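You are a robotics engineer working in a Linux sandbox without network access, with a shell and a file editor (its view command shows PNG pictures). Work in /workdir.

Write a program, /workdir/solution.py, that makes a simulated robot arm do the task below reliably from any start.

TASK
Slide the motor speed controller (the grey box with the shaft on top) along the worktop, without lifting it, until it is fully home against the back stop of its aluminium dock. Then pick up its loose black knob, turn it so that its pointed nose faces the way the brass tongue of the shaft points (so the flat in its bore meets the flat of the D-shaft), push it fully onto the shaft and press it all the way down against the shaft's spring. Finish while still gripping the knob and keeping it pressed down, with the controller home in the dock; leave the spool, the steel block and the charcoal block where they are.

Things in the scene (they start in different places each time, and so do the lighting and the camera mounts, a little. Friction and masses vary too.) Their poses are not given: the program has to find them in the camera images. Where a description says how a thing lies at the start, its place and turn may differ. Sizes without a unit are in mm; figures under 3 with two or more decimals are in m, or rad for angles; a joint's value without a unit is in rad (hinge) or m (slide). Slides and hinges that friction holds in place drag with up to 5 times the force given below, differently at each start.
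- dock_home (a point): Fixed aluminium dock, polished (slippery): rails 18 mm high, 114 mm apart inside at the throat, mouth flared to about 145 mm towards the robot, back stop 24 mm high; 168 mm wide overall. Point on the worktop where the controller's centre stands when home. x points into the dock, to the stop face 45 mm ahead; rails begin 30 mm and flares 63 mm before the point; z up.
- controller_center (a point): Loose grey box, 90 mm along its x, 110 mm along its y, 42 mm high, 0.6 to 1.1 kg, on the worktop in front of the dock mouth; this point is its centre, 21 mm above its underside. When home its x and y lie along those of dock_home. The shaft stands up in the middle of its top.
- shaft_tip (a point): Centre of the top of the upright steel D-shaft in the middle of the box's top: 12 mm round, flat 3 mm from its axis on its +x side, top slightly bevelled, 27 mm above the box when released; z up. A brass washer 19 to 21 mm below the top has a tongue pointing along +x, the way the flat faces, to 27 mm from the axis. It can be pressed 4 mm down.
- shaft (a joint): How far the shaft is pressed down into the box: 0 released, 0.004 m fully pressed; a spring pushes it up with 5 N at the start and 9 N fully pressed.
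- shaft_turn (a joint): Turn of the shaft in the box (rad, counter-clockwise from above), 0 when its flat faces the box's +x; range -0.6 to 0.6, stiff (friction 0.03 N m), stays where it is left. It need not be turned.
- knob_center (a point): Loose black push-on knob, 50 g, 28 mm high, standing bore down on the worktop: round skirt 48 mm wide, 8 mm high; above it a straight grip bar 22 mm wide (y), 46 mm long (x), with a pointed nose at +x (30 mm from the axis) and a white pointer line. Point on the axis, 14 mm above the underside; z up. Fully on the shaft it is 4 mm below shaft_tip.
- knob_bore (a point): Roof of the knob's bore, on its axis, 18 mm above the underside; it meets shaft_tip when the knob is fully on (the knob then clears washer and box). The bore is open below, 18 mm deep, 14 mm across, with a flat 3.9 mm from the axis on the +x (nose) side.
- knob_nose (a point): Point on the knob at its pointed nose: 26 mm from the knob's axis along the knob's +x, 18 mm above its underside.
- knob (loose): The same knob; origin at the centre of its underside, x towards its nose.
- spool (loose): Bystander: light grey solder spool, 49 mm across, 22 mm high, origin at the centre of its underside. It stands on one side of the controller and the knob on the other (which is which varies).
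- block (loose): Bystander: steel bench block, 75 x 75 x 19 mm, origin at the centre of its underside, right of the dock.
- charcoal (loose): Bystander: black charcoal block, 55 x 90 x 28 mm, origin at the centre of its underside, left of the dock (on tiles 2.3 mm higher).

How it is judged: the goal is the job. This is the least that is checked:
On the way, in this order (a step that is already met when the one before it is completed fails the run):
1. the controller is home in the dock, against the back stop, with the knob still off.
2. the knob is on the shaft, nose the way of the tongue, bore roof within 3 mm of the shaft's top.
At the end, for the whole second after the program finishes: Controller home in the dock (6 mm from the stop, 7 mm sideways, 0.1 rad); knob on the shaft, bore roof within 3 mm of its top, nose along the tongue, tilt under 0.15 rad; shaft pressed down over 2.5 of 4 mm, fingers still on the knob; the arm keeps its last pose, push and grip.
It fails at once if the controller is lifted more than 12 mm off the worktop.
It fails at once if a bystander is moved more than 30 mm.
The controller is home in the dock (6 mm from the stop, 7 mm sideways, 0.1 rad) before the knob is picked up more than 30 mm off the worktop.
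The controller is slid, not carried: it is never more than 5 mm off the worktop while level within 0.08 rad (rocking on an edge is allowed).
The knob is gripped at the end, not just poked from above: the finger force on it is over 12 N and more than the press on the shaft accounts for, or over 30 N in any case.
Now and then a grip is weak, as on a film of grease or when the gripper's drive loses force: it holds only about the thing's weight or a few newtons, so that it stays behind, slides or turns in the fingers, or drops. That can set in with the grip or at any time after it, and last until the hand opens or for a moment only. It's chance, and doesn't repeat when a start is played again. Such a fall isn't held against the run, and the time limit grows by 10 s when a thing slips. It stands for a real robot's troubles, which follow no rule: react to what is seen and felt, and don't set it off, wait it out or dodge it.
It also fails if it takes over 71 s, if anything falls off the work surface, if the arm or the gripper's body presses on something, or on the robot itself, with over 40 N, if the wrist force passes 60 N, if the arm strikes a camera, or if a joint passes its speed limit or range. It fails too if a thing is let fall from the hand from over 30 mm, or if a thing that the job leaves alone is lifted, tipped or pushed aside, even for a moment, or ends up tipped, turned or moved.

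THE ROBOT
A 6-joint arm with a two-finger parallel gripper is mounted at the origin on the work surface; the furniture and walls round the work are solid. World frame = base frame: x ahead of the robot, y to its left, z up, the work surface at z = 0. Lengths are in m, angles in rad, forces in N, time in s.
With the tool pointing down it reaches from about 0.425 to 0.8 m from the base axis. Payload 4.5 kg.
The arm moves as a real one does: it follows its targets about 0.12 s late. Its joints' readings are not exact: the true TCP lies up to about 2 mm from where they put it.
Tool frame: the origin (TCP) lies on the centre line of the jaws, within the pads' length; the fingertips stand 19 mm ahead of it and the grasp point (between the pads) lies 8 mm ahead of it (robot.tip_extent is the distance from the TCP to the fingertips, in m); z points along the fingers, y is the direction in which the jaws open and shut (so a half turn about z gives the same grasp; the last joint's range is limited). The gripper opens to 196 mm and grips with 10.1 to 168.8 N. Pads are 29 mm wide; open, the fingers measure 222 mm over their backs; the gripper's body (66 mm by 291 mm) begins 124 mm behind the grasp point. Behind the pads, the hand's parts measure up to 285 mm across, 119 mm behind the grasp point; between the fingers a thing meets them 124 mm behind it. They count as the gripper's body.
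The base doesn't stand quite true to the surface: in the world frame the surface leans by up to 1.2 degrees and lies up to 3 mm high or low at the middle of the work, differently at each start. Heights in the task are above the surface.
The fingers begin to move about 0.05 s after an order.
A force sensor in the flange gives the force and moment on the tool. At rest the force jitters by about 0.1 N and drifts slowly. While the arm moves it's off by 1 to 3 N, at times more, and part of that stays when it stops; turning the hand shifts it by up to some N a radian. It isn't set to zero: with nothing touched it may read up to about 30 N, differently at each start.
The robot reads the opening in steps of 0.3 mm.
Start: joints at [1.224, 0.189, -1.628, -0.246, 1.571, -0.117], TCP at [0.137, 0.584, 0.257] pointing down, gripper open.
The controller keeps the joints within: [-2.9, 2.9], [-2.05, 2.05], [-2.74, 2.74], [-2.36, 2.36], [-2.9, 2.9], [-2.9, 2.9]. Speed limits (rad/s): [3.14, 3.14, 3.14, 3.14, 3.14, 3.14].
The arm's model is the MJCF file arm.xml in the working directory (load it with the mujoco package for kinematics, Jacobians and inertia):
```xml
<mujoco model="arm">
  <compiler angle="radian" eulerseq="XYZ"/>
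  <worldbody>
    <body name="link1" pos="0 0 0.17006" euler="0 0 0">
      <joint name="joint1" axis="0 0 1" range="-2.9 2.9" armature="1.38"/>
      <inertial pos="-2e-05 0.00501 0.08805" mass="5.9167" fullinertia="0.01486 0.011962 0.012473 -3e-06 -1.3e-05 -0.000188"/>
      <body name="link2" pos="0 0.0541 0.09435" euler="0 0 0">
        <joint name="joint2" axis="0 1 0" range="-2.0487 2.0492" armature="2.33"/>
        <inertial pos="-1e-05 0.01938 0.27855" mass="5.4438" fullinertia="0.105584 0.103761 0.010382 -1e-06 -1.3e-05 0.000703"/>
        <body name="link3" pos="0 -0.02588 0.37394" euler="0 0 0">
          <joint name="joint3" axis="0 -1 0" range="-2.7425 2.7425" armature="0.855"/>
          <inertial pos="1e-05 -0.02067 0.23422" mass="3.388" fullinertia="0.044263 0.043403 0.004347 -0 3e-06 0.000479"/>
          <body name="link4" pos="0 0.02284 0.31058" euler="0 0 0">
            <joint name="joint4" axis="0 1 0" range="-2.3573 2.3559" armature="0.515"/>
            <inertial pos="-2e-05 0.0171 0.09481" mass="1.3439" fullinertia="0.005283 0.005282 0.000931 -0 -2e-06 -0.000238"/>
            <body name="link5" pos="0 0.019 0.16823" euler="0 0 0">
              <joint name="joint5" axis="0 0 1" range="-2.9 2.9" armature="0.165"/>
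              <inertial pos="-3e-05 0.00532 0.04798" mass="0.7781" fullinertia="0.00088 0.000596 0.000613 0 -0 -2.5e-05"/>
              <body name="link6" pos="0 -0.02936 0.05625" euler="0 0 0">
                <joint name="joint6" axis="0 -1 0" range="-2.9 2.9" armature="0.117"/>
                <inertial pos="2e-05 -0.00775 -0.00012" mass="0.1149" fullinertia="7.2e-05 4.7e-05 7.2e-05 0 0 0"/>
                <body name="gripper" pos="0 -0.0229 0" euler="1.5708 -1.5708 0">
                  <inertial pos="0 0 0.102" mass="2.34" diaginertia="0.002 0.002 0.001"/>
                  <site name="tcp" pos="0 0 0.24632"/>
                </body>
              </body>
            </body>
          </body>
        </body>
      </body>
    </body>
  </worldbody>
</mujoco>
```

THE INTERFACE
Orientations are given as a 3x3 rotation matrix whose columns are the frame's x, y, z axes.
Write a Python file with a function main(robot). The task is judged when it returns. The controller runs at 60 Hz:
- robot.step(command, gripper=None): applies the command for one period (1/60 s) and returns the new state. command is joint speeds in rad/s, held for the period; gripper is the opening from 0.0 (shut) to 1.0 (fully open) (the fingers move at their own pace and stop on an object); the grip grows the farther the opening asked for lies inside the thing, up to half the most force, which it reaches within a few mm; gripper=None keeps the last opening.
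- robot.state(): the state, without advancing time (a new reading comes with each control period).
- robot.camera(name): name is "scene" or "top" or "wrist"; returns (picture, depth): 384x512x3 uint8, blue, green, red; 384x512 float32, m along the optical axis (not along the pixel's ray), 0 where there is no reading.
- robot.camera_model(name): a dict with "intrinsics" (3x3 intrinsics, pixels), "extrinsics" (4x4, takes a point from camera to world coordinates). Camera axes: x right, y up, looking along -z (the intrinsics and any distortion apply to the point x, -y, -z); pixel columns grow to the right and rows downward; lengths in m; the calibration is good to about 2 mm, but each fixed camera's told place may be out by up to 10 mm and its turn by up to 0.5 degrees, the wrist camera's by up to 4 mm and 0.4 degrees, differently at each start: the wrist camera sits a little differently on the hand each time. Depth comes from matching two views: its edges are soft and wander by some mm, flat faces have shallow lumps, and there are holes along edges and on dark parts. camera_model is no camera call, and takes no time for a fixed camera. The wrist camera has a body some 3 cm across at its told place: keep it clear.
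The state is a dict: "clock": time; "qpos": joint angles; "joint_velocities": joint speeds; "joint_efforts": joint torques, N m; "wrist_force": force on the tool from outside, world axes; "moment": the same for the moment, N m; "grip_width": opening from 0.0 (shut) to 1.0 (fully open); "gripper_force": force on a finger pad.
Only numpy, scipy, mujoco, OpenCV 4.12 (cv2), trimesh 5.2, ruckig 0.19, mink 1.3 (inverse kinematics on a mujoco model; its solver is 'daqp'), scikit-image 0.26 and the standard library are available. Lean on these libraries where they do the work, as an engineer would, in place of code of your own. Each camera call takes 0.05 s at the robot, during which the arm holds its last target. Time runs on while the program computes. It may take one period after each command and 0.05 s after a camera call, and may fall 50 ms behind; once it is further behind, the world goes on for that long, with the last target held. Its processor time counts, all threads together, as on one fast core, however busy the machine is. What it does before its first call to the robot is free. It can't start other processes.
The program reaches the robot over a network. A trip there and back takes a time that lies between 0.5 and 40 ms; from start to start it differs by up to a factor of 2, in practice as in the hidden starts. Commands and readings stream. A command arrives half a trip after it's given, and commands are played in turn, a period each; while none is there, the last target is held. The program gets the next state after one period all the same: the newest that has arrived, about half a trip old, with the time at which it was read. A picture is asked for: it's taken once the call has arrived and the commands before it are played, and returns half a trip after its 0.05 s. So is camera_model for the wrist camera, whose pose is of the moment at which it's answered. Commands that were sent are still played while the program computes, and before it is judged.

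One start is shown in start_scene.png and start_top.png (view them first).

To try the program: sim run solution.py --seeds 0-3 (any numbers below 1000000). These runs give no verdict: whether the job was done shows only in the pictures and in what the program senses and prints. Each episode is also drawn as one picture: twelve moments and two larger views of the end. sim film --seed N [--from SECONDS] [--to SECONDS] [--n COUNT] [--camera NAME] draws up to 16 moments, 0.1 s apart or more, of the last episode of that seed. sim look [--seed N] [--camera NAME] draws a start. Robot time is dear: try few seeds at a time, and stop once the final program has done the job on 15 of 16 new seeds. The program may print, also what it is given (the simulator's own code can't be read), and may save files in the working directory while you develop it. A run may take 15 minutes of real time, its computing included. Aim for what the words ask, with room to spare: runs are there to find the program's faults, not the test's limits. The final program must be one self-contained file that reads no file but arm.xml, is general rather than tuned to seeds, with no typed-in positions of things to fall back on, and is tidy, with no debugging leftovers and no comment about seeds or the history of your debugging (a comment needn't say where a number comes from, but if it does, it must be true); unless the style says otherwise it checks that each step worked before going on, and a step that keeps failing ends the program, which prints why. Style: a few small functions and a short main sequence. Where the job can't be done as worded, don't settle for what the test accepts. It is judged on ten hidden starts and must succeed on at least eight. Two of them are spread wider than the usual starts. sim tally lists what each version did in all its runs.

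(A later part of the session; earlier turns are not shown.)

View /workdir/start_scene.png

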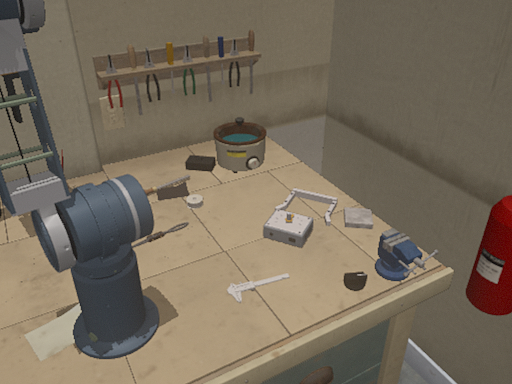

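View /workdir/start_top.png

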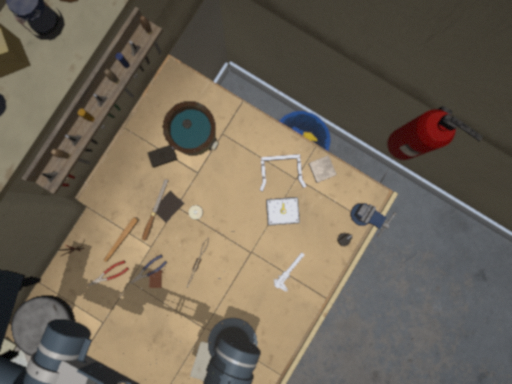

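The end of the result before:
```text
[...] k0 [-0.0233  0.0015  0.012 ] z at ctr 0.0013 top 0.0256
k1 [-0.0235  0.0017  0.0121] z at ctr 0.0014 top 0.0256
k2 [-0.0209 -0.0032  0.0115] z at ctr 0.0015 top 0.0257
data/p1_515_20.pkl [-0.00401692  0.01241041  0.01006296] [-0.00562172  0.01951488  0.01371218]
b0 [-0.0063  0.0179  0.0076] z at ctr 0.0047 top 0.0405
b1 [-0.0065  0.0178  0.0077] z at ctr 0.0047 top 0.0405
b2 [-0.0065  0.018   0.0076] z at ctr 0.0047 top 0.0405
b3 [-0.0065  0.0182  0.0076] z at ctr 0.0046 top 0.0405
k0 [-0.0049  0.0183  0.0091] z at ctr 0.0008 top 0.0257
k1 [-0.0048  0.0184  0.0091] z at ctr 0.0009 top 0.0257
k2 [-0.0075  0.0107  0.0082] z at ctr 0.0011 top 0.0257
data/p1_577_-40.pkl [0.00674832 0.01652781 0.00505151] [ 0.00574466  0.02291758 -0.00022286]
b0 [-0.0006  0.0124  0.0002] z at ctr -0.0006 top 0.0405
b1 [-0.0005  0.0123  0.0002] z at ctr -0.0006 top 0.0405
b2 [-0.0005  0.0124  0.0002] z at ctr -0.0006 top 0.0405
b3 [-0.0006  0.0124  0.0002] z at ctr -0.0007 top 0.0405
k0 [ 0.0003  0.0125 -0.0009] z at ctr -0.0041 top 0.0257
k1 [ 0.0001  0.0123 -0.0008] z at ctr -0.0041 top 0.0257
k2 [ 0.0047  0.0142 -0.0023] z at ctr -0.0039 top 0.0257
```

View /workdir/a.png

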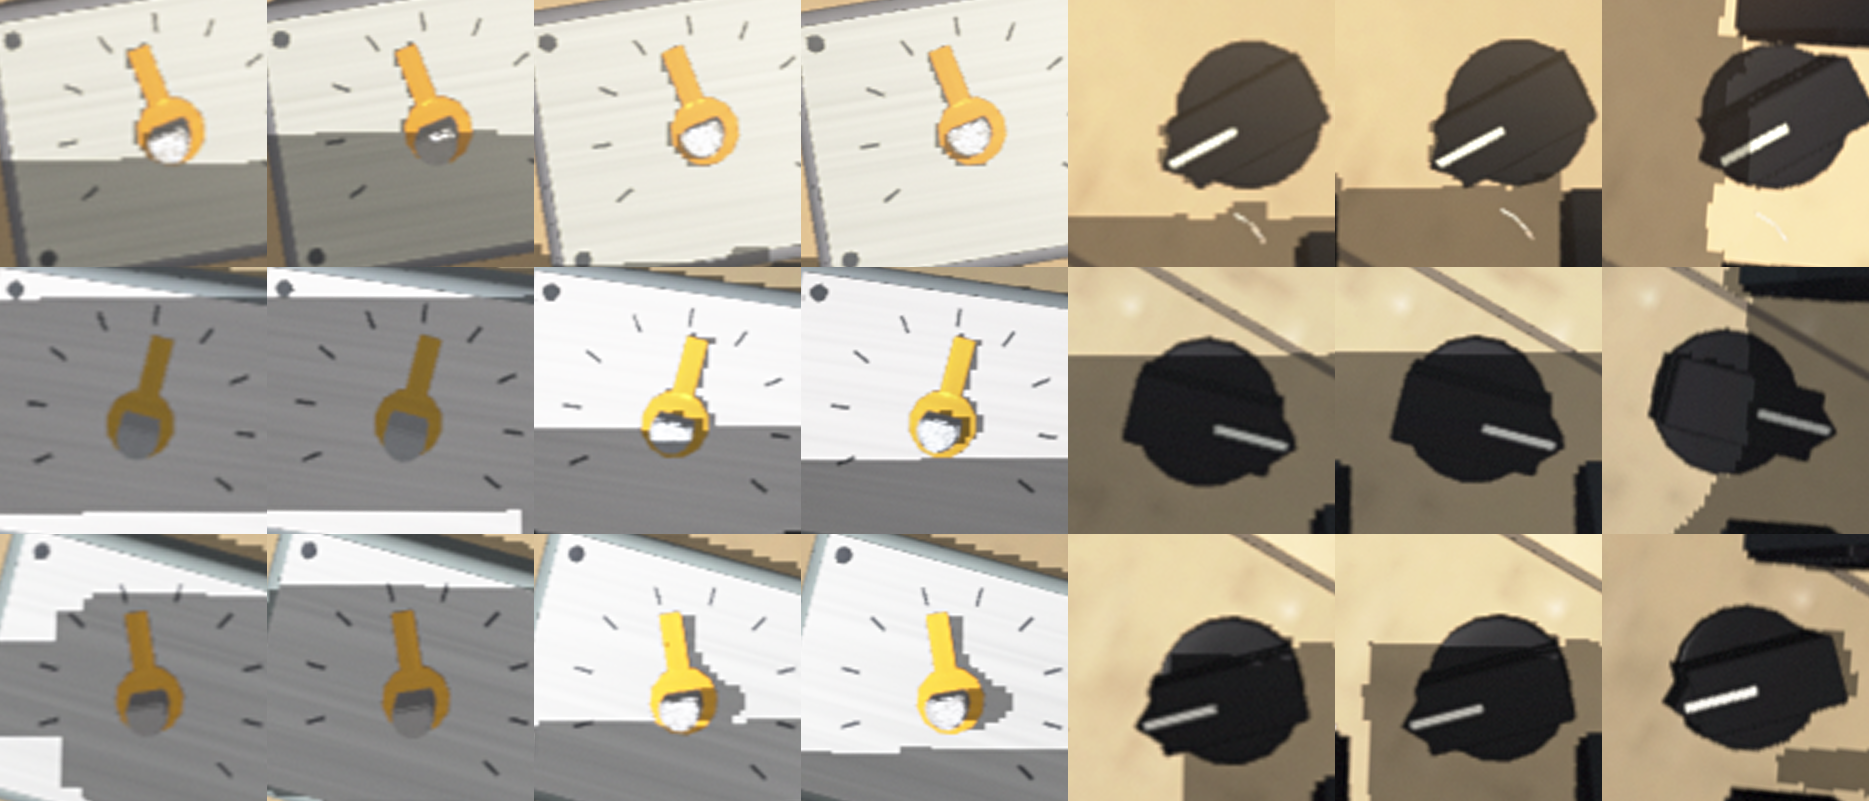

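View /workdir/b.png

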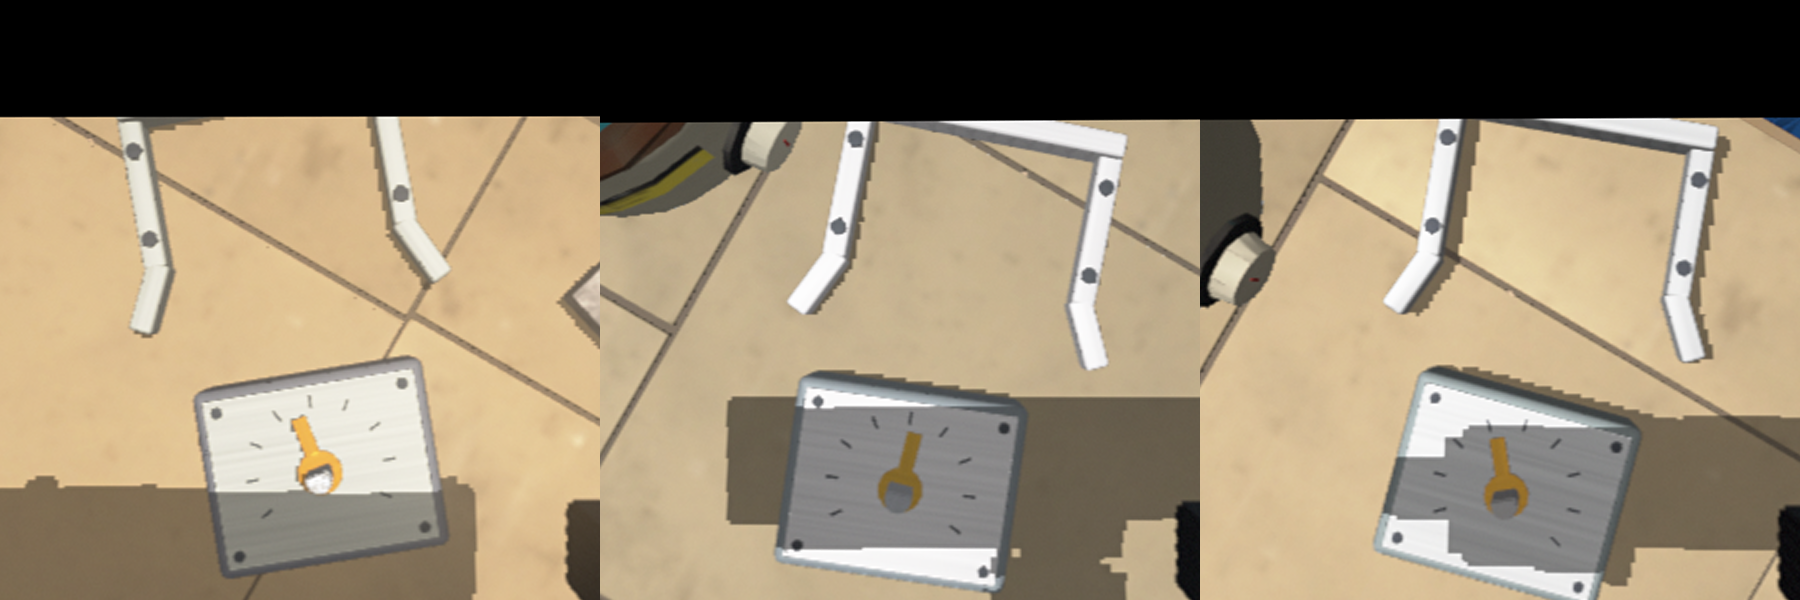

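```bash
cd /workdir; cat > solution.py <<'E'
"""Slide the speed controller into its dock, then fit its knob and hold it pressed.

Poses are arrays (x, y, z, yaw) in a frame levelled to the worktop; a thing's z is its top.
The top camera finds things roughly, the wrist camera exactly, and every contact is felt.
"""
from collections import deque

import cv2
import mink
import mujoco
import numpy as np
import ruckig
from scipy import ndimage, optimize
from scipy.spatial.transform import Rotation

DT = 1 / 60
TRIES = 4
UP = np.array([0.0, 0.0, 1.0, 0.0])

JAW_SPAN = 0.196
FINGERTIP = 0.019           # ahead of the TCP
WRIST_RANGE = 2.7           # usable turn of the hand either way from straight out
FIRM_GRIP = 40.0

BOX_HEIGHT = 0.042
RAIL_HEIGHT = 0.016         # as seen above the tiles
WASHER_RISE = 0.0072        # above the box's face plate
SHAFT_RISE = 0.019          # above the washer
SHAFT_TRAVEL = 0.004
KNOB_HEIGHT = 0.028
BAR_HEIGHT = 0.020
BORE_DEPTH = 0.018
POINTER_LENGTH = 0.023
POINTER_MIDDLE = 0.0155     # from the knob's axis
PRESS_FORCE = 16.0          # the spring bottoms out at 9 N


class StepFailed(Exception):
    """A step did not work; the message says why."""


# ---------------------------------------------------------------- geometry

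def wrap(angle):
    return (angle + np.pi) % (2 * np.pi) - np.pi


def shifted(pose, x=0.0, y=0.0, z=0.0, yaw=0.0):
    """The pose moved along its own axes."""
    c, s = np.cos(pose[3]), np.sin(pose[3])
    return pose + np.array([c * x - s * y, s * x + c * y, z, yaw])


def relative(pose, frame):
    """The pose as seen from another."""
    c, s = np.cos(frame[3]), np.sin(frame[3])
    x, y, z, yaw = pose - frame
    return np.array([c * x + s * y, c * y - s * x, z, wrap(yaw)])


def at_height(pose, z):
    return np.array([pose[0], pose[1], z, pose[3]])


def hand_for(pose, held):
    """The hand pose that brings a thing, held at `held` in the hand, to `pose`."""
    return shifted(shifted(pose, yaw=-held[3]), *-held[:3])


def outline(spacing, *paths):
    """Points and outward normals along counter-clockwise paths given in mm."""
    points, normals = [], []
    for path in paths:
        path = np.asarray(path, float)
        for start, run in zip(path, np.diff(path, axis=0)):
            length = np.linalg.norm(run)
            count = max(1, round(length / spacing))
            points += [start + run * (i + 0.5) / count for i in range(count)]
            normals += [[run[1] / length, -run[0] / length]] * count
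    return np.array(points) / 1000, np.array(normals)


BOX_OUTLINE = outline(8, [(45, -55), (45, 55), (-45, 55), (-45, -55), (45, -55)])
DOCK_OUTLINE = outline(8, [(-63, 72.5), (-30, 57), (45, 57), (45, -57), (-30, -57), (-63, -72.5)],
                       [(-58, -83.5), (-27, -69), (57, -69), (57, 69), (-27, 69), (-58, 83.5)])
WASHER_OUTLINE = outline(1.5, [(10, -3), (27, -3), (27, 3), (10, 3)],
                         [(10 * np.cos(a), 10 * np.sin(a)) for a in np.linspace(0.4, 2 * np.pi - 0.4, 40)])


# ---------------------------------------------------------------- seeing

class View:
    """One picture, with a point in the worktop frame for each pixel (NaN without depth)."""

    def __init__(self, picture, depth, model, worktop):
        self.picture = picture.astype(np.float32)
        self.grey = self.picture.mean(axis=2)
        camera = np.linalg.inv(worktop) @ model["extrinsics"]
        self.eye, self.focal = camera[:3, 3], model["intrinsics"][0, 0]
        self.to_pixel = model["intrinsics"] @ np.diag([1, -1, -1]) @ camera[:3, :3].T
        rows, columns = np.indices(depth.shape)
        self.rays = np.dstack([columns, rows, np.ones_like(rows)]) @ np.linalg.inv(self.to_pixel).T
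        self.points = self.eye + self.rays * np.where(depth > 0, depth, np.nan)[..., None]
        self.height = self.points[..., 2]
        self.relief = cv2.medianBlur(np.nan_to_num(self.height).astype(np.float32), 3)

    def near(self, place, radius):
        return np.linalg.norm(self.points[..., :2] - place[:2], axis=2) < radius

    def on_level(self, mask, z):
        """Where the rays of the masked pixels meet the level z."""
        rays = self.rays[mask]
        return self.eye[:2] + rays[:, :2] * (z - self.eye[2]) / rays[:, 2:]

    def sample(self, field, x, y, z):
        u, v, w = np.tensordot(self.to_pixel, np.stack([x - self.eye[0], y - self.eye[1],
                                                        np.full_like(x, z - self.eye[2])]), 1)
        return ndimage.map_coordinates(field, [v / w, u / w], order=1, mode="nearest")


def fit_worktop(view):
    """The worktop's plane, as a transform within the view's frame."""
    points = view.points[::3, ::3].reshape(-1, 3)
    points = points[(np.abs(points[:, 2]) < 0.03) & (np.hypot(points[:, 0], points[:, 1]) < 0.8)]
    basis = np.c_[points[:, :2], np.ones(len(points))]
    keep = np.ones(len(points), bool)
    for _ in range(6):
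        plane = np.linalg.lstsq(basis[keep], points[keep, 2], rcond=None)[0]
        error = np.abs(basis @ plane - points[:, 2])
        keep = error < 2 * np.median(error)
    frame = np.eye(4)
    frame[:3, :3] = Rotation.from_rotvec([plane[1], -plane[0], 0]).as_matrix()
    frame[2, 3] = plane[2]
    return frame


def fit_outline(view, field, shape, guess, reach, turn, soft):
    """The pose near `guess` at which `field` falls most across the outline, and that fall.

    `reach` and `turn` bound the search; `soft` is how far to either side of an edge to probe.
    """
    points, normals = shape
    px, py = np.stack([points - soft * normals, points + soft * normals]).transpose(2, 0, 1)
    field = cv2.GaussianBlur(field.astype(np.float32), (0, 0), 0.6 * soft * view.focal / (view.eye[2] - guess[2]))

    def contrast(x, y, yaw):
        c, s = np.cos(yaw), np.sin(yaw)
        values = view.sample(field, x + c * px - s * py, y + s * px + c * py, guess[2]).mean(axis=-1)
        return values[..., 0] - values[..., 1]

    step = soft * np.array([1, 1, 1 / np.abs(points).max()])
    axes = [middle + np.arange(-span, span + size, size)
            for middle, span, size in zip(guess[[0, 1, 3]], (reach, reach, turn), step)]
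    grid = np.stack(np.meshgrid(*axes)).reshape(3, -1)
    best = grid[:, contrast(*grid[..., None, None]).argmax()]
    fit = optimize.minimize(lambda p: -contrast(*(best + p * step)), np.zeros(3), method="Nelder-Mead",
                            options={"initial_simplex": np.eye(4, 3) / 2, "xatol": 0.01, "fatol": 1e-4})
    x, y, yaw = best + fit.x * step
    return np.array([x, y, guess[2], yaw]), -fit.fun


def blobs(mask, fewest):
    """The connected parts of a mask that have at least so many pixels."""
    count, labels, stats, _ = cv2.connectedComponentsWithStats(mask.astype(np.uint8))
    return [labels == i for i in range(1, count) if stats[i, cv2.CC_STAT_AREA] >= fewest]


def spot_box(view):
    """The box in an overview: the patch of its height that is nearest to its size."""
    found = []
    for blob in blobs((view.relief > 0.028) & (view.relief < 0.08), 300):
        centre, sides, degrees = cv2.minAreaRect(view.on_level(blob, BOX_HEIGHT).astype(np.float32))
        misfit = np.abs(np.sort(sides) - [0.09, 0.11]).sum() + abs(np.median(view.relief[blob]) - BOX_HEIGHT)
        yaw = np.radians(degrees + 90 * (sides[0] > sides[1]))
        found.append((misfit, [*centre, BOX_HEIGHT, wrap(2 * yaw) / 2]))
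    if not found or min(found)[0] > 0.04:
        raise StepFailed("the top camera does not show the controller")
    return np.array(min(found)[1])


def spot_knobs(view):
    """Places of dark, knob-sized, raised patches in reach, the likeliest first."""
    found = []
    dark = view.grey < 0.6 * np.median(view.grey[np.abs(view.height) < 0.005])
    for blob in blobs(dark & (view.relief > 0.012), 25):
        height = np.percentile(view.relief[blob], 80)
        centre, radius = cv2.minEnclosingCircle(view.on_level(blob, height).astype(np.float32))
        misfit = abs(radius - 0.024) + abs(height - KNOB_HEIGHT) / 4
        if misfit < 0.018 and 0.33 < np.hypot(*centre) < 0.8 and centre[0] > 0.2:
            found.append((misfit, [*centre, height, 0.0]))
    return [np.array(place) for _, place in sorted(found)]


def find_box(view, guess):
    top = view.near(guess, 0.05) & (np.abs(view.height - BOX_HEIGHT) < 0.01)
    if top.sum() < 500:
        raise StepFailed("the controller is not where it was expected")
    z = np.median(view.height[top])
    box, contrast = fit_outline(view, np.abs(view.relief - z) < 0.012, BOX_OUTLINE,
                                at_height(guess, z), 0.024, 0.2, 0.004)
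    if contrast < 0.4:
        raise StepFailed("the controller's outline is unclear")
    return box


def find_dock(view, guess, reach, turn):
    rails = np.clip(view.relief / RAIL_HEIGHT, 0, 1) * ~ndimage.binary_dilation(view.relief > 0.032, iterations=3)
    dock, contrast = fit_outline(view, rails, DOCK_OUTLINE, at_height(guess, RAIL_HEIGHT), reach, turn, 0.005)
    if contrast < 0.2:
        raise StepFailed("the dock's outline is unclear")
    return dock


def find_shaft(view, box):
    """The shaft's tip, with the yaw of its tongue, from the outline of the brass washer."""
    blue, _, red = view.picture.transpose(2, 0, 1)
    brass = (red - blue) / (red + blue + 1)
    washer, contrast = fit_outline(view, brass, WASHER_OUTLINE, box + WASHER_RISE * UP, 0.006, 0.7, 0.0012)
    if contrast < 0.1:
        raise StepFailed("the brass tongue is unclear")
    return washer + SHAFT_RISE * UP


def find_knob(view):
    """The upright knob, from the white pointer line on its black top; None if there is none."""
    ground = cv2.morphologyEx(view.grey, cv2.MORPH_OPEN, np.ones((9, 9)))
    cover = (view.grey - ground) / (cv2.dilate(view.grey, np.ones((3, 3))) - ground + 1)
    for blob in blobs(view.grey > 1.7 * ground + 25, 25):
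        line = cv2.dilate(blob.astype(np.uint8), np.ones((3, 3))) > 0
        heights = view.height[cv2.dilate(blob.astype(np.uint8), np.ones((5, 5))) > 0]
        heights = heights[np.isfinite(heights)]
        if len(heights) < 25:
            continue
        low, z, high = np.percentile(heights, [25, 50, 75])
        points = view.on_level(line, z)
        middle = np.average(points, axis=0, weights=cover[line])
        spread, axes = np.linalg.eigh(np.cov(points.T, aweights=cover[line]))
        width, length = np.sqrt(12 * np.abs(spread))
        if z < 0.015 or high - low > 0.004 or width > 0.005 or abs(length - POINTER_LENGTH) > 0.004:
            continue
        bar = view.points[view.near(middle, 0.04) & (np.abs(view.height - z) < 0.003)][:, :2]
        nose = axes[:, 1] * np.sign((middle - bar.mean(axis=0)) @ axes[:, 1])
        return np.array([*(middle - POINTER_MIDDLE * nose), z, np.arctan2(nose[1], nose[0])])
    return None
E
cat > t1.py <<'E'
from solution import *
import pickle,glob,time
np.set_printoptions(precision=2,suppress=True,linewidth=150)
S=np.array([1000,1000,1000,1])
SK=outline(2,[(24*np.cos(a),24*np.sin(a)) for a in np.linspace(.75,np.pi-.75,20)],[(24*np.cos(a),24*np.sin(a)) for a in np.linspace(.75,np.pi-.75,20)+np.pi])
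for f in sorted(glob.glob('data/p0*')+glob.glob('data/p1*')):
    d=pickle.load(open(f,'rb'));t=time.process_time()
    W=fit_worktop(View(*d['top'],np.eye(4)));v=View(*d['top'],W)
    box=spot_box(v);dock=find_dock(v,shifted(box,.15),.06,.5);ks=spot_knobs(v)
    print(f,box*S,dock*S,relative(box,dock)*S,[k*S for k in ks],time.process_time()-t)
    if 'b0' not in d: continue
    W=W@fit_worktop(View(*d['b0'][:3],W))
    for n in ['b0','b1','b2','b3']:
        t=time.process_time();v=View(*d[n][:3],W);b=find_box(v,box);s=find_shaft(v,b)
        m=v.near(shifted(s,.012),.012)&(v.picture[...,2]>1.8*v.picture[...,0]);m=ndimage.binary_erosion(m,iterations=2)
        tip=v.near(s,.004)&(v.height>.06)
        print(' ',n,b*S,s*S,'washer %.2f tip %.2f'%((np.median(v.height[m])-b[2])*1e3,(np.median(v.height[tip])-b[2])*1e3),find_dock(v,dock,.02,.1)*S if n=='b0' else '',find_knob(v),time.process_time()-t)
    for n in ['k0','k1','k2']:
        t=time.process_time();v=View(*d[n][:3],W);k=find_knob(v);t=time.process_time()-t
        sk,c=fit_outline(v,-np.log(v.grey+30),SK,k-.022*UP,.002,.001,.001)
        print(' ',n,k*S,relative(sk,k)*S,c,t)
E
OMP_NUM_THREADS=1 python t1.py
```

```text
data/p0_1799213614343.pkl [ 495.31 -152.56   42.      0.18] [ 634.3  -125.56   16.      0.17] [-141.55   -3.01   26.      0.01] [array([463.3 ,  97.33,  25.85,   0.  ]), array([304.32, 560.7 ,  62.56,   0.  ]), array([ 429.9 , -451.69,   93.63,    0.  ])] 0.213336123
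data/p0_1799213614347.pkl [451.29 -77.66  42.     0.07] [589.41 -66.52  16.     0.03] [-138.39   -6.98   26.      0.04] [array([ 503.4 , -282.29,   24.26,    0.  ]), array([310.25, 524.4 ,  61.59,   0.  ]), array([ 436.12, -473.28,   90.04,    0.  ])] 0.14045733100000002
data/p0_1799213614376.pkl [579.13 -38.97  42.    -0.27] [710.97 -68.68  16.    -0.2 ] [-135.11    2.48   26.     -0.06] [array([ 492.15, -272.91,   23.59,    0.  ]), array([377.19, 310.89,  15.17,   0.  ]), array([315.99, 536.11,  65.14,   0.  ]), array([ 460.77, -424.4 ,   44.27,    0.  ])] 0.11727666199999998
data/p0_1799213614461.pkl [514.08  21.95  42.    -0.17] [645.87 -13.81  16.    -0.21] [-136.34    7.71   26.      0.04] [array([ 476.45, -318.01,   24.52,    0.  ]), array([318.79, 547.94,  62.2 ,   0.  ]), array([ 438.35, -462.63,   88.35,    0.  ])] 0.12346594
data/p1_498_-149.pkl [ 495.85 -150.27   42.      0.09] [ 634.76 -125.87   16.      0.19] [-141.02    2.6    26.     -0.1 ] [array([463.31,  97.42,  24.92,   0.  ]), array([302.48, 548.89,  63.38,   0.  ]), array([ 429.74, -451.79,   93.91,    0.  ])] 0.12262542199999993
  b0 [ 498.79 -161.63   40.51    0.17] [ 497.44 -160.79   66.71    0.38] washer 6.97 tip 25.92 [ 633.69 -135.84   16.      0.17] None 0.06438095499999985
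  b1 [ 499.15 -161.67   40.6     0.17] [ 497.75 -161.01   66.8     0.38] washer 7.19 tip 26.16  None 0.05259180000000008
  b2 [ 498.25 -161.46   40.51    0.16] [ 497.6  -160.77   66.71    0.38] washer 7.25 tip 26.50  None 0.052543000000000006
  b3 [ 498.34 -161.43   40.5     0.16] [ 497.77 -160.79   66.7     0.38] washer 7.11 tip 26.14  None 0.05427538200000015
  k0 [465.56  84.73  24.81   2.06] [  0.13  -0.28 -22.     0.  ] 0.6278958320617676 0.013413574000000095
  k1 [465.74  84.53  24.87   2.06] [  0.14  -0.17 -22.     0.  ] 0.6184096336364746 0.013054254000000043
  k2 [466.88  78.29  25.15   2.06] [  1.41  -0.2  -22.     0.07] 0.5943937301635742 0.013593553999999841
data/p1_515_20.pkl [516.17  20.9   42.    -0.19] [646.59 -15.56  16.    -0.22] [-135.22    7.25   26.      0.03] [array([ 475.09, -316.55,   23.69,    0.  ]), array([317.45, 544.13,  55.35,   0.  ]), array([ 437.53, -463.62,   89.16,    0.  ])] 0.11491306599999995
  b0 [509.5   18.95  40.51  -0.14] [507.54  19.75  66.71  -0.26] washer 7.16 tip 25.55 [633.88 -13.65  16.    -0.19] None 0.0632851619999999
  b1 [509.81  18.98  40.57  -0.13] [507.88  19.51  66.77  -0.26] washer 7.15 tip 25.75  None 0.05594563400000019
  b2 [508.53  19.16  40.5   -0.14] [507.65  19.64  66.7   -0.26] washer 7.05 tip 217.63  None 0.05541198299999994
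  b3 [508.35  18.75  40.45  -0.14] [507.68  19.58  66.65  -0.27] washer 7.10 tip 26.25  None 0.052879220000000116
  k0 [ 470.63 -321.05   27.78   -1.82] [  0.69   0.32 -22.     0.  ] 0.7174530029296875 0.013061064999999816
  k1 [ 470.7  -321.45   27.83   -1.82] [  0.46   0.44 -22.     0.01] 0.7647228240966797 0.013065155999999911
  k2 [ 475.6  -324.44   28.3    -1.82] [  0.55   0.04 -22.     0.06] 0.7081398963928223 0.01310439699999999
data/p1_577_-40.pkl [578.21 -39.21  42.    -0.25] [711.65 -67.2   16.    -0.16] [-136.22    5.86   26.     -0.08] [array([ 490.38, -272.77,   23.67,    0.  ]), array([321.66, 532.3 ,  67.36,   0.  ])] 0.11480087100000014
  b0 [568.39 -45.58  40.47  -0.27] [566.9  -44.68  66.67   0.15] washer 7.19 tip 25.64 [697.88 -72.05  16.    -0.17] None 0.06435427299999996
  b1 [569.21 -45.23  40.51  -0.26] [567.13 -44.58  66.71   0.15] washer 7.13 tip 26.05  None 0.055511973000000214
  b2 [567.62 -45.31  40.46  -0.27] [566.79 -44.72  66.66   0.15] washer 7.37 tip 225.45  None 0.058362616000000145
  b3 [567.51 -45.42  40.4   -0.26] [566.84 -44.57  66.6    0.14] washer 7.09 tip 26.21  None 0.05751242500000009
  k0 [ 478.77 -280.29   25.18    1.82] [  0.49  -0.48 -22.     0.01] 0.7288274765014648 0.015003618999999802
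  k1 [ 478.79 -279.99   25.07    1.82] [  0.37  -0.42 -22.    -0.05] 0.7766075134277344 0.015273735999999705
  k2 [ 484.29 -282.76   25.34    1.82] [  0.89  -0.39 -22.     0.04] 0.8150172233581543 0.013967038000000098
```

```bash
cd /workdir; python - <<'E'
s=open('solution.py').read()
s=s.replace("POINTER_MIDDLE = 0.0155 ","POINTER_MIDDLE = 0.015  ")
s=s.replace('''def spot_knobs(view):
    """Places of dark, knob-sized, raised patches in reach, the likeliest first."""''','''def spot_knobs(view, dock):
    """Places of dark, knob-sized patches on the worktop round the dock, the likeliest first."""''')
s=s.replace("if misfit < 0.018 and 0.33 < np.hypot(*centre) < 0.8 and centre[0] > 0.2:","if misfit < 0.016 and height < 0.055 and np.hypot(*(centre - dock[:2])) < 0.5 and np.hypot(*centre) < 0.8:")
s+='''

# ---------------------------------------------------------------- moving and feeling

class Arm:
    """Moves the hand, pointing straight at the worktop, through poses in the worktop frame."""

    def __init__(self, robot):
        model = mujoco.MjModel.from_xml_path("arm.xml")
        self.robot = robot
        self.joints = mink.Configuration(model)
        self.task = mink.FrameTask("tcp", "site", position_cost=1.0, orientation_cost=1.0)
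        self.limits = [mink.ConfigurationLimit(model),
                       mink.VelocityLimit(model, {model.joint(i).name: 2.5 for i in range(model.njnt)})]
        self.state = robot.state()
        self.joints.update(self.state["qpos"])
        self.readings = deque([self.state["wrist_force"]], maxlen=15)
        self.zero = self.readings[0]
        self.opening = None
        self.worktop = np.eye(4)
        self.goal = None

    def level(self, view):
        """Lay the working frame in the worktop that the view shows, and stand the hand square to it."""
        self.worktop = self.worktop @ fit_worktop(view)
        hand = np.linalg.inv(self.worktop) @ self.joints.get_transform_frame_to_world("tcp", "site").as_matrix()
        self.goal = np.array([*hand[:3, 3], np.arctan2(hand[1, 0], hand[0, 0])])
        self.wait(0.1)

    def step(self, pose):
        hand = np.eye(4)
        hand[:3, :3] = Rotation.from_euler("xz", [np.pi, pose[3]]).as_matrix()
        hand[:3, 3] = pose[:3]
        self.task.set_target(mink.SE3.from_matrix(self.worktop @ hand))
        speeds = mink.solve_ik(self.joints, [self.task], DT, "daqp", damping=1e-9, limits=self.limits)
        self.joints.integrate_inplace(speeds, DT)
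        self.goal = np.array(pose)
        self.state = self.robot.step(speeds, self.opening)
        self.readings.append(self.state["wrist_force"])

    def wait(self, seconds):
        for _ in range(round(seconds / DT)):
            self.step(self.goal)

    def look(self, camera="wrist", settle=0.4):
        self.wait(settle)
        return View(*self.robot.camera(camera), self.robot.camera_model(camera), self.worktop)

    def tare(self, settle=0.45):
        self.wait(settle)
        self.zero = np.mean(self.readings, axis=0)

    @property
    def force(self):
        """The force on the hand since the last tare: ahead, to the left and up."""
        force = self.worktop[:3, :3].T @ (np.mean(list(self.readings)[-2:], axis=0) - self.zero)
        return relative(np.append(force, 0), self.goal * [0, 0, 0, 1])[:3]

    def path(self, pose, speed):
        """The poses, one a period, of a smooth straight move from the present goal."""
        plan, trajectory = ruckig.InputParameter(4), ruckig.Trajectory(4)
        plan.current_position, plan.target_position = list(self.goal), list(pose)
        plan.max_velocity = [speed] * 3 + [min(1.8, 6 * speed)]
        plan.max_acceleration = [1.0] * 3 + [5.0]
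        plan.max_jerk = [8.0] * 3 + [40.0]
        plan.synchronization = ruckig.Synchronization.Phase
        ruckig.Ruckig(4).calculate(plan, trajectory)
        for time in np.arange(DT, trajectory.duration + DT, DT):
            yield np.array(trajectory.at_time(min(time, trajectory.duration))[0])

    def move(self, pose, speed=0.4, until=lambda: False):
        """Move straight to a pose; True if `until` cut the move short."""
        for waypoint in self.path(pose, speed):
            self.step(waypoint)
            if until():
                return True
        return False

    def rise(self, z):
        self.move(at_height(self.goal, max(z, self.goal[2])), 0.2)

    def lower(self, z, speed, force):
        """Go down to z; True if the hand met that much resistance first."""
        return self.move(at_height(self.goal, z), speed, until=lambda: self.force[2] > force)

    def bear(self, force, seconds):
        """Creep up or down so as to press down with the given force."""
        for _ in range(round(seconds / DT)):
            self.step(self.goal + UP * DT * np.clip(YIELD * (self.force[2] - force), -0.005, 0.005))

    def set_jaws(self, gap):
        """Move the fingers to a gap, or onto what is between them, and wait until they stand."""
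        self.opening = gap / JAW_SPAN
        self.wait(0.15)
        for _ in range(30):
            before = self.gap
            self.wait(0.1)
            if abs(self.gap - before) < 0.0005:
                break

    @property
    def gap(self):
        return self.state["grip_width"] * JAW_SPAN

    def holds(self, width):
        return abs(self.gap - width) < 0.004 and self.state["gripper_force"] > FIRM_GRIP


# ---------------------------------------------------------------- the job

def attempt(name, step):
    """Run a step until it works, a few times at most."""
    for _ in range(TRIES):
        try:
            return step()
        except StepFailed as failure:
            print(f"{name}: {failure}")
    raise StepFailed(f"{name} failed {TRIES} times")


def survey(arm):
    """Rough places of the controller, the dock and possible knobs, from the top camera."""
    arm.level(View(*arm.robot.camera("top"), arm.robot.camera_model("top"), arm.worktop))
    view = arm.look("top", settle=0)
    box = spot_box(view)
    dock = find_dock(view, shifted(box, x=0.15), 0.07, 0.5)
    return box, dock, spot_knobs(view, dock)


def measure_dock(arm, box, dock):
    """The controller and the dock, seen together by the wrist camera."""
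    arm.opening = 1.0
    arm.move(at_height(np.append(box[:3] * 0.7 + dock[:3] * 0.3, dock[3]), 0.19))
    arm.level(arm.look())
    view = arm.look(settle=0.3)
    return find_box(view, box), find_dock(view, dock, 0.025, 0.1)


def grip_box(arm, box):
    """Grip the controller's sides above the height of the rails; returns its pose in the hand."""
    arm.opening = 0.14 / JAW_SPAN
    arm.move(box + (FINGERTIP + 0.015) * UP)
    arm.tare()
    if arm.lower(box[2] + FINGERTIP - 0.014, 0.04, 8):
        raise StepFailed("the fingers met something beside the controller")
    arm.set_jaws(0.1)
    arm.wait(0.1)
    if not arm.holds(0.11):
        raise StepFailed("the grip on the controller is weak")
    view = arm.look(settle=0)
    centre = find_shaft(view, find_box(view, np.append(box[:3], arm.goal[3])))
    return relative(centre, arm.goal) * [1, 1, 0, 0]


def slide(arm, pose, speed, resistance):
    """Slide the gripped box, leaning lightly on it and yielding to the rails.

    Returns True if the drag rose to `resistance` on the way.
    """
    give = np.zeros(4)
    for waypoint in arm.path(at_height(pose, arm.goal[2]), speed):
        ahead, left, up = arm.force
        if not arm.holds(0.11):
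            raise StepFailed("the grip on the controller gave way")
        if -ahead > resistance or max(abs(left), abs(up)) > 30:
            return True
        sideways = left - np.clip(left, -5, 5)
        give = give + shifted(waypoint * [0, 0, 0, 1], y=sideways, z=up - 3) * [1, 1, 1, 0] * YIELD * DT
        arm.step(waypoint + give)
    return False


def slide_home(arm, box, dock):
    """Line the controller up with the dock's mouth, then slide it in until the stop is felt."""
    held = grip_box(arm, box)
    mouth = max(relative(box, dock)[0], -0.115)
    for x in (mouth, max(mouth, -0.007)):
        if slide(arm, hand_for(shifted(dock, x=x), held), 0.05, 25):
            raise StepFailed("the controller jammed")
    drag = -arm.force[0]
    if not slide(arm, shifted(arm.goal, x=0.014), 0.005, max(drag, 5) + 8):
        raise StepFailed("the back stop was not felt")


def check_home(pose, dock):
    x, y = relative(pose, dock)[:2]
    if x < -0.004 or abs(y) > 0.005:
        raise StepFailed(f"the controller is {-x * 1000:.0f} mm short of home and {y * 1000:.0f} mm aside")


def dock_controller(arm, box, dock):
    """Slide the controller home; `box` follows it. Returns the shaft's pose."""
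    try:
        slide_home(arm, box, dock)
    finally:
        box[:2] = box[:2] if arm.gap > 0.12 else arm.goal[:2]
        arm.set_jaws(0.14)
        arm.rise(CLEAR)
    view = arm.look()
    box[:] = find_box(view, box)
    shaft = find_shaft(view, box)
    check_home(shaft, dock)
    return shaft


def locate_knob(arm, places):
    for place in places:
        arm.rise(CLEAR)
        arm.move(at_height(shifted(place, x=-0.03), CLEAR + 0.01))
        knob = find_knob(arm.look())
        if knob is not None:
            return knob
    raise StepFailed("no upright knob is in sight")


def grip_knob(arm, knob):
    """Feel for the skirt with the fingertips, then close on the bar just above it."""
    arm.opening = 0.042 / JAW_SPAN
    arm.move(at_height(knob, CLEAR))
    skirt = knob[2] - BAR_HEIGHT + FINGERTIP
    arm.move(at_height(knob, skirt + BAR_HEIGHT + 0.008), 0.2)
    arm.tare()
    if arm.lower(skirt + 0.006, 0.03, 6) or not arm.lower(skirt - 0.007, 0.006, 4):
        raise StepFailed("the fingertips missed the knob's skirt")
    arm.move(arm.goal + 0.002 * UP, 0.03)
    arm.set_jaws(0.01)
    arm.wait(0.1)
    if not arm.holds(0.022):
        raise StepFailed("the grip on the knob is weak")


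def fit_knob(arm, knob, shaft, box):
    grip_knob(arm, knob)
    held = relative(find_knob(arm.look(settle=0)), arm.goal)
    above = shaft + (KNOB_HEIGHT + 0.008) * UP
    arm.rise(hand_for(above, held)[2])
    arm.move(hand_for(shifted(above, x=-0.042), held))
    view = arm.look()
    now = relative(find_knob(view), arm.goal)
    print("held", held, now)
    box = find_box(view, box)
    shaft2 = find_shaft(view, box)
    print("shaft", shaft, shaft2)
    seat = hand_for(shaft2 + (KNOB_HEIGHT - BORE_DEPTH) * UP, now)
    arm.move(seat + (BORE_DEPTH + 0.003) * UP, 0.1)
    arm.tare()
    arm.lower(seat[2] - 0.003, 0.012, 4)
    print("stopped", arm.goal[2] - seat[2])
    if arm.goal[2] > seat[2] + 0.004:
        raise StepFailed("blocked")
    arm.lower(seat[2] - 0.008, 0.004, 11)
    arm.bear(PRESS_FORCE, 1.5)
    view = arm.look(settle=0)
    print("end", find_knob(view) - find_box(view, box), arm.force, arm.goal[2] - seat[2])


def main(robot):
    arm = Arm(robot)
    try:
        box, dock, places = survey(arm)
        box, dock = measure_dock(arm, box, dock)
        shaft = dock_controller(arm, box, dock)
        knob = locate_knob(arm, places)
        fit_knob(arm, knob, shaft, box)
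    except StepFailed as failure:
        print("Giving up:", failure)
'''
s=s.replace("FIRM_GRIP = 40.0\n","FIRM_GRIP = 40.0\nYIELD = 0.00008             # m/s of give per N of force error\nCLEAR = 0.105               # TCP height at which the fingers clear everything on the way\n")
open('solution.py','w').write(s)
E
cat > devtail.py <<'E'

import pickle as _pk, time as _t
np.set_printoptions(precision=4,suppress=True,linewidth=150)
_LOG=[];_V=[];_EV=[]
_step=Arm.step
def _s(self,pose):
    _step(self,pose);s=self.state
    _LOG.append(np.r_[s['clock'],self.goal,self.force,self.gap,s['gripper_force'],s['qpos'],s['moment']])
Arm.step=_s
_vi=View.__init__
def _v(self,p,d,m,w):
    _V.append((_LOG[-1][:5] if _LOG else np.zeros(5),p,d,m,w.copy()));_vi(self,p,d,m,w)
View.__init__=_v
def _trace(n):
    f=globals()[n]
    def g(*a,**k):
        r=f(*a,**k);print('   %.1f %s'%(_LOG[-1][0],n),r if r is not None else '');return r
    globals()[n]=g
for _n in TRACE: _trace(_n)
_main=main
def main(robot):
    try:_main(robot)
    finally:
        n='data/r_%d.pkl'%(_t.time()*1000%1e9);print(n);_pk.dump(dict(log=np.array(_LOG),views=_V,W=_V[-1][4]),open(n,'wb'))
E
cat > mk.sh <<'E'
(cat solution.py; echo "TRACE='${TRACE-survey measure_dock grip_box slide dock_controller locate_knob grip_knob}'.split()"; cat ${INJ:-/dev/null} devtail.py) > dev.py
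E
cat > plot.py <<'E'
import pickle,sys,cv2,numpy as np
def panel(t,ys,lo,hi,name,w=1700,h=190):
    im=np.full((h,w,3),255,'u1');X=lambda t_:((t_-t[0])/(t[-1]-t[0])*(w-50)+45)
    for k in range(int(t[0])+1,int(t[-1])+1): cv2.line(im,(int(X(k)),0),(int(X(k)),h),(225,225,225));cv2.putText(im,str(k),(int(X(k)),h-2),0,.35,(0,0,0))
    for v in np.linspace(lo,hi,7): y=int(h-10-(v-lo)/(hi-lo)*(h-20));cv2.line(im,(45,y),(w,y),(225,225,225));cv2.putText(im,'%.4g'%v,(0,y+3),0,.35,(0,0,0))
    for y,c in zip(ys,[(0,0,255),(0,160,0),(255,0,0)]): cv2.polylines(im,[np.c_[X(t),h-10-(np.clip(y,lo,hi)-lo)/(hi-lo)*(h-20)].astype('i4')],0,c)
    cv2.putText(im,name,(60,14),0,.45,(0,0,0));return im
o=[]
for f in sys.argv[1:]:
    L=pickle.load(open(f,'rb'))['log'];t=L[:,0]
    o+=[panel(t,L[:,5:8].T,-30,30,f+' force',h=260),panel(t,[L[:,3]*1e3,L[:,8]*1e3,L[:,9]],0,150,'z,gap,gripF')]
cv2.imwrite('a.png',np.vstack(o))
E
sh mk.sh; sim run dev.py --seeds 0-1
```

```text
seed 0: ran (14.07 s, 0.38 s of it while the program computed)
  peaks (forces smoothed over 0.04 s; joint_speed as a share of its limit): {'wrist_N': 34.73, 'joint_speed': 0.35}
  printed:
       0.2 survey (array([ 0.5151,  0.0218,  0.042 , -0.1657]), array([ 0.6461, -0.0137,  0.016 , -0.2066]), [array([ 0.4799, -0.3184,  0.023 ,  0.    ])])
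       3.4 measure_dock (array([ 0.5093,  0.0198,  0.0405, -0.1407]), array([ 0.6345, -0.013 ,  0.016 , -0.1941]))
       6.1 grip_box [ 0.0111  0.0033  0.     -0.    ]
       6.6 slide False
       8.9 slide False
       11.7 slide False
    Giving up: the back stop was not felt
    data/r_214082808.pkl
seed 1: ran (29.74 s, 0.62 s of it while the program computed)
  peaks (forces smoothed over 0.04 s; joint_speed as a share of its limit): {'wrist_N': 20.28, 'joint_speed': 0.58}
  printed:
       0.2 survey (array([ 0.4956, -0.1518,  0.042 ,  0.1759]), array([ 0.6323, -0.125 ,  0.016 ,  0.1877]), [array([0.4616, 0.0975, 0.0246, 0.    ])])
       3.9 measure_dock (array([ 0.4995, -0.1614,  0.0406,  0.1748]), array([ 0.6344, -0.1356,  0.016 ,  0.1818]))
       6.5 grip_box [-0.0018  0.0016  0.      0.    ]
       7.3 slide False
       9.5 slide False
       11.5 slide True
       13.0 dock_controller [ 0.6347 -0.1357  0.0676  0.4053]
       14.6 locate_knob [0.4653 0.0852 0.0251 2.057 ]
       20.1 grip_knob 
    held [-0.0074  0.0023  0.0007  0.0033] [-0.0069  0.0022  0.0014  0.0027]
    shaft [ 0.6347 -0.1357  0.0676  0.4053] [ 0.634  -0.1363  0.0674  0.3971]
    stopped -0.0011352419984550915
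    end [-0.0008 -0.      0.0323  0.2141] [-3.623   2.6548 14.4859] -0.005581648292801153
    data/r_214104536.pkl
seed 0 drawn, picture: /workdir/pics/film_9_0.png
seed 1 drawn, picture: /workdir/pics/film_9_1.png
2 run
```

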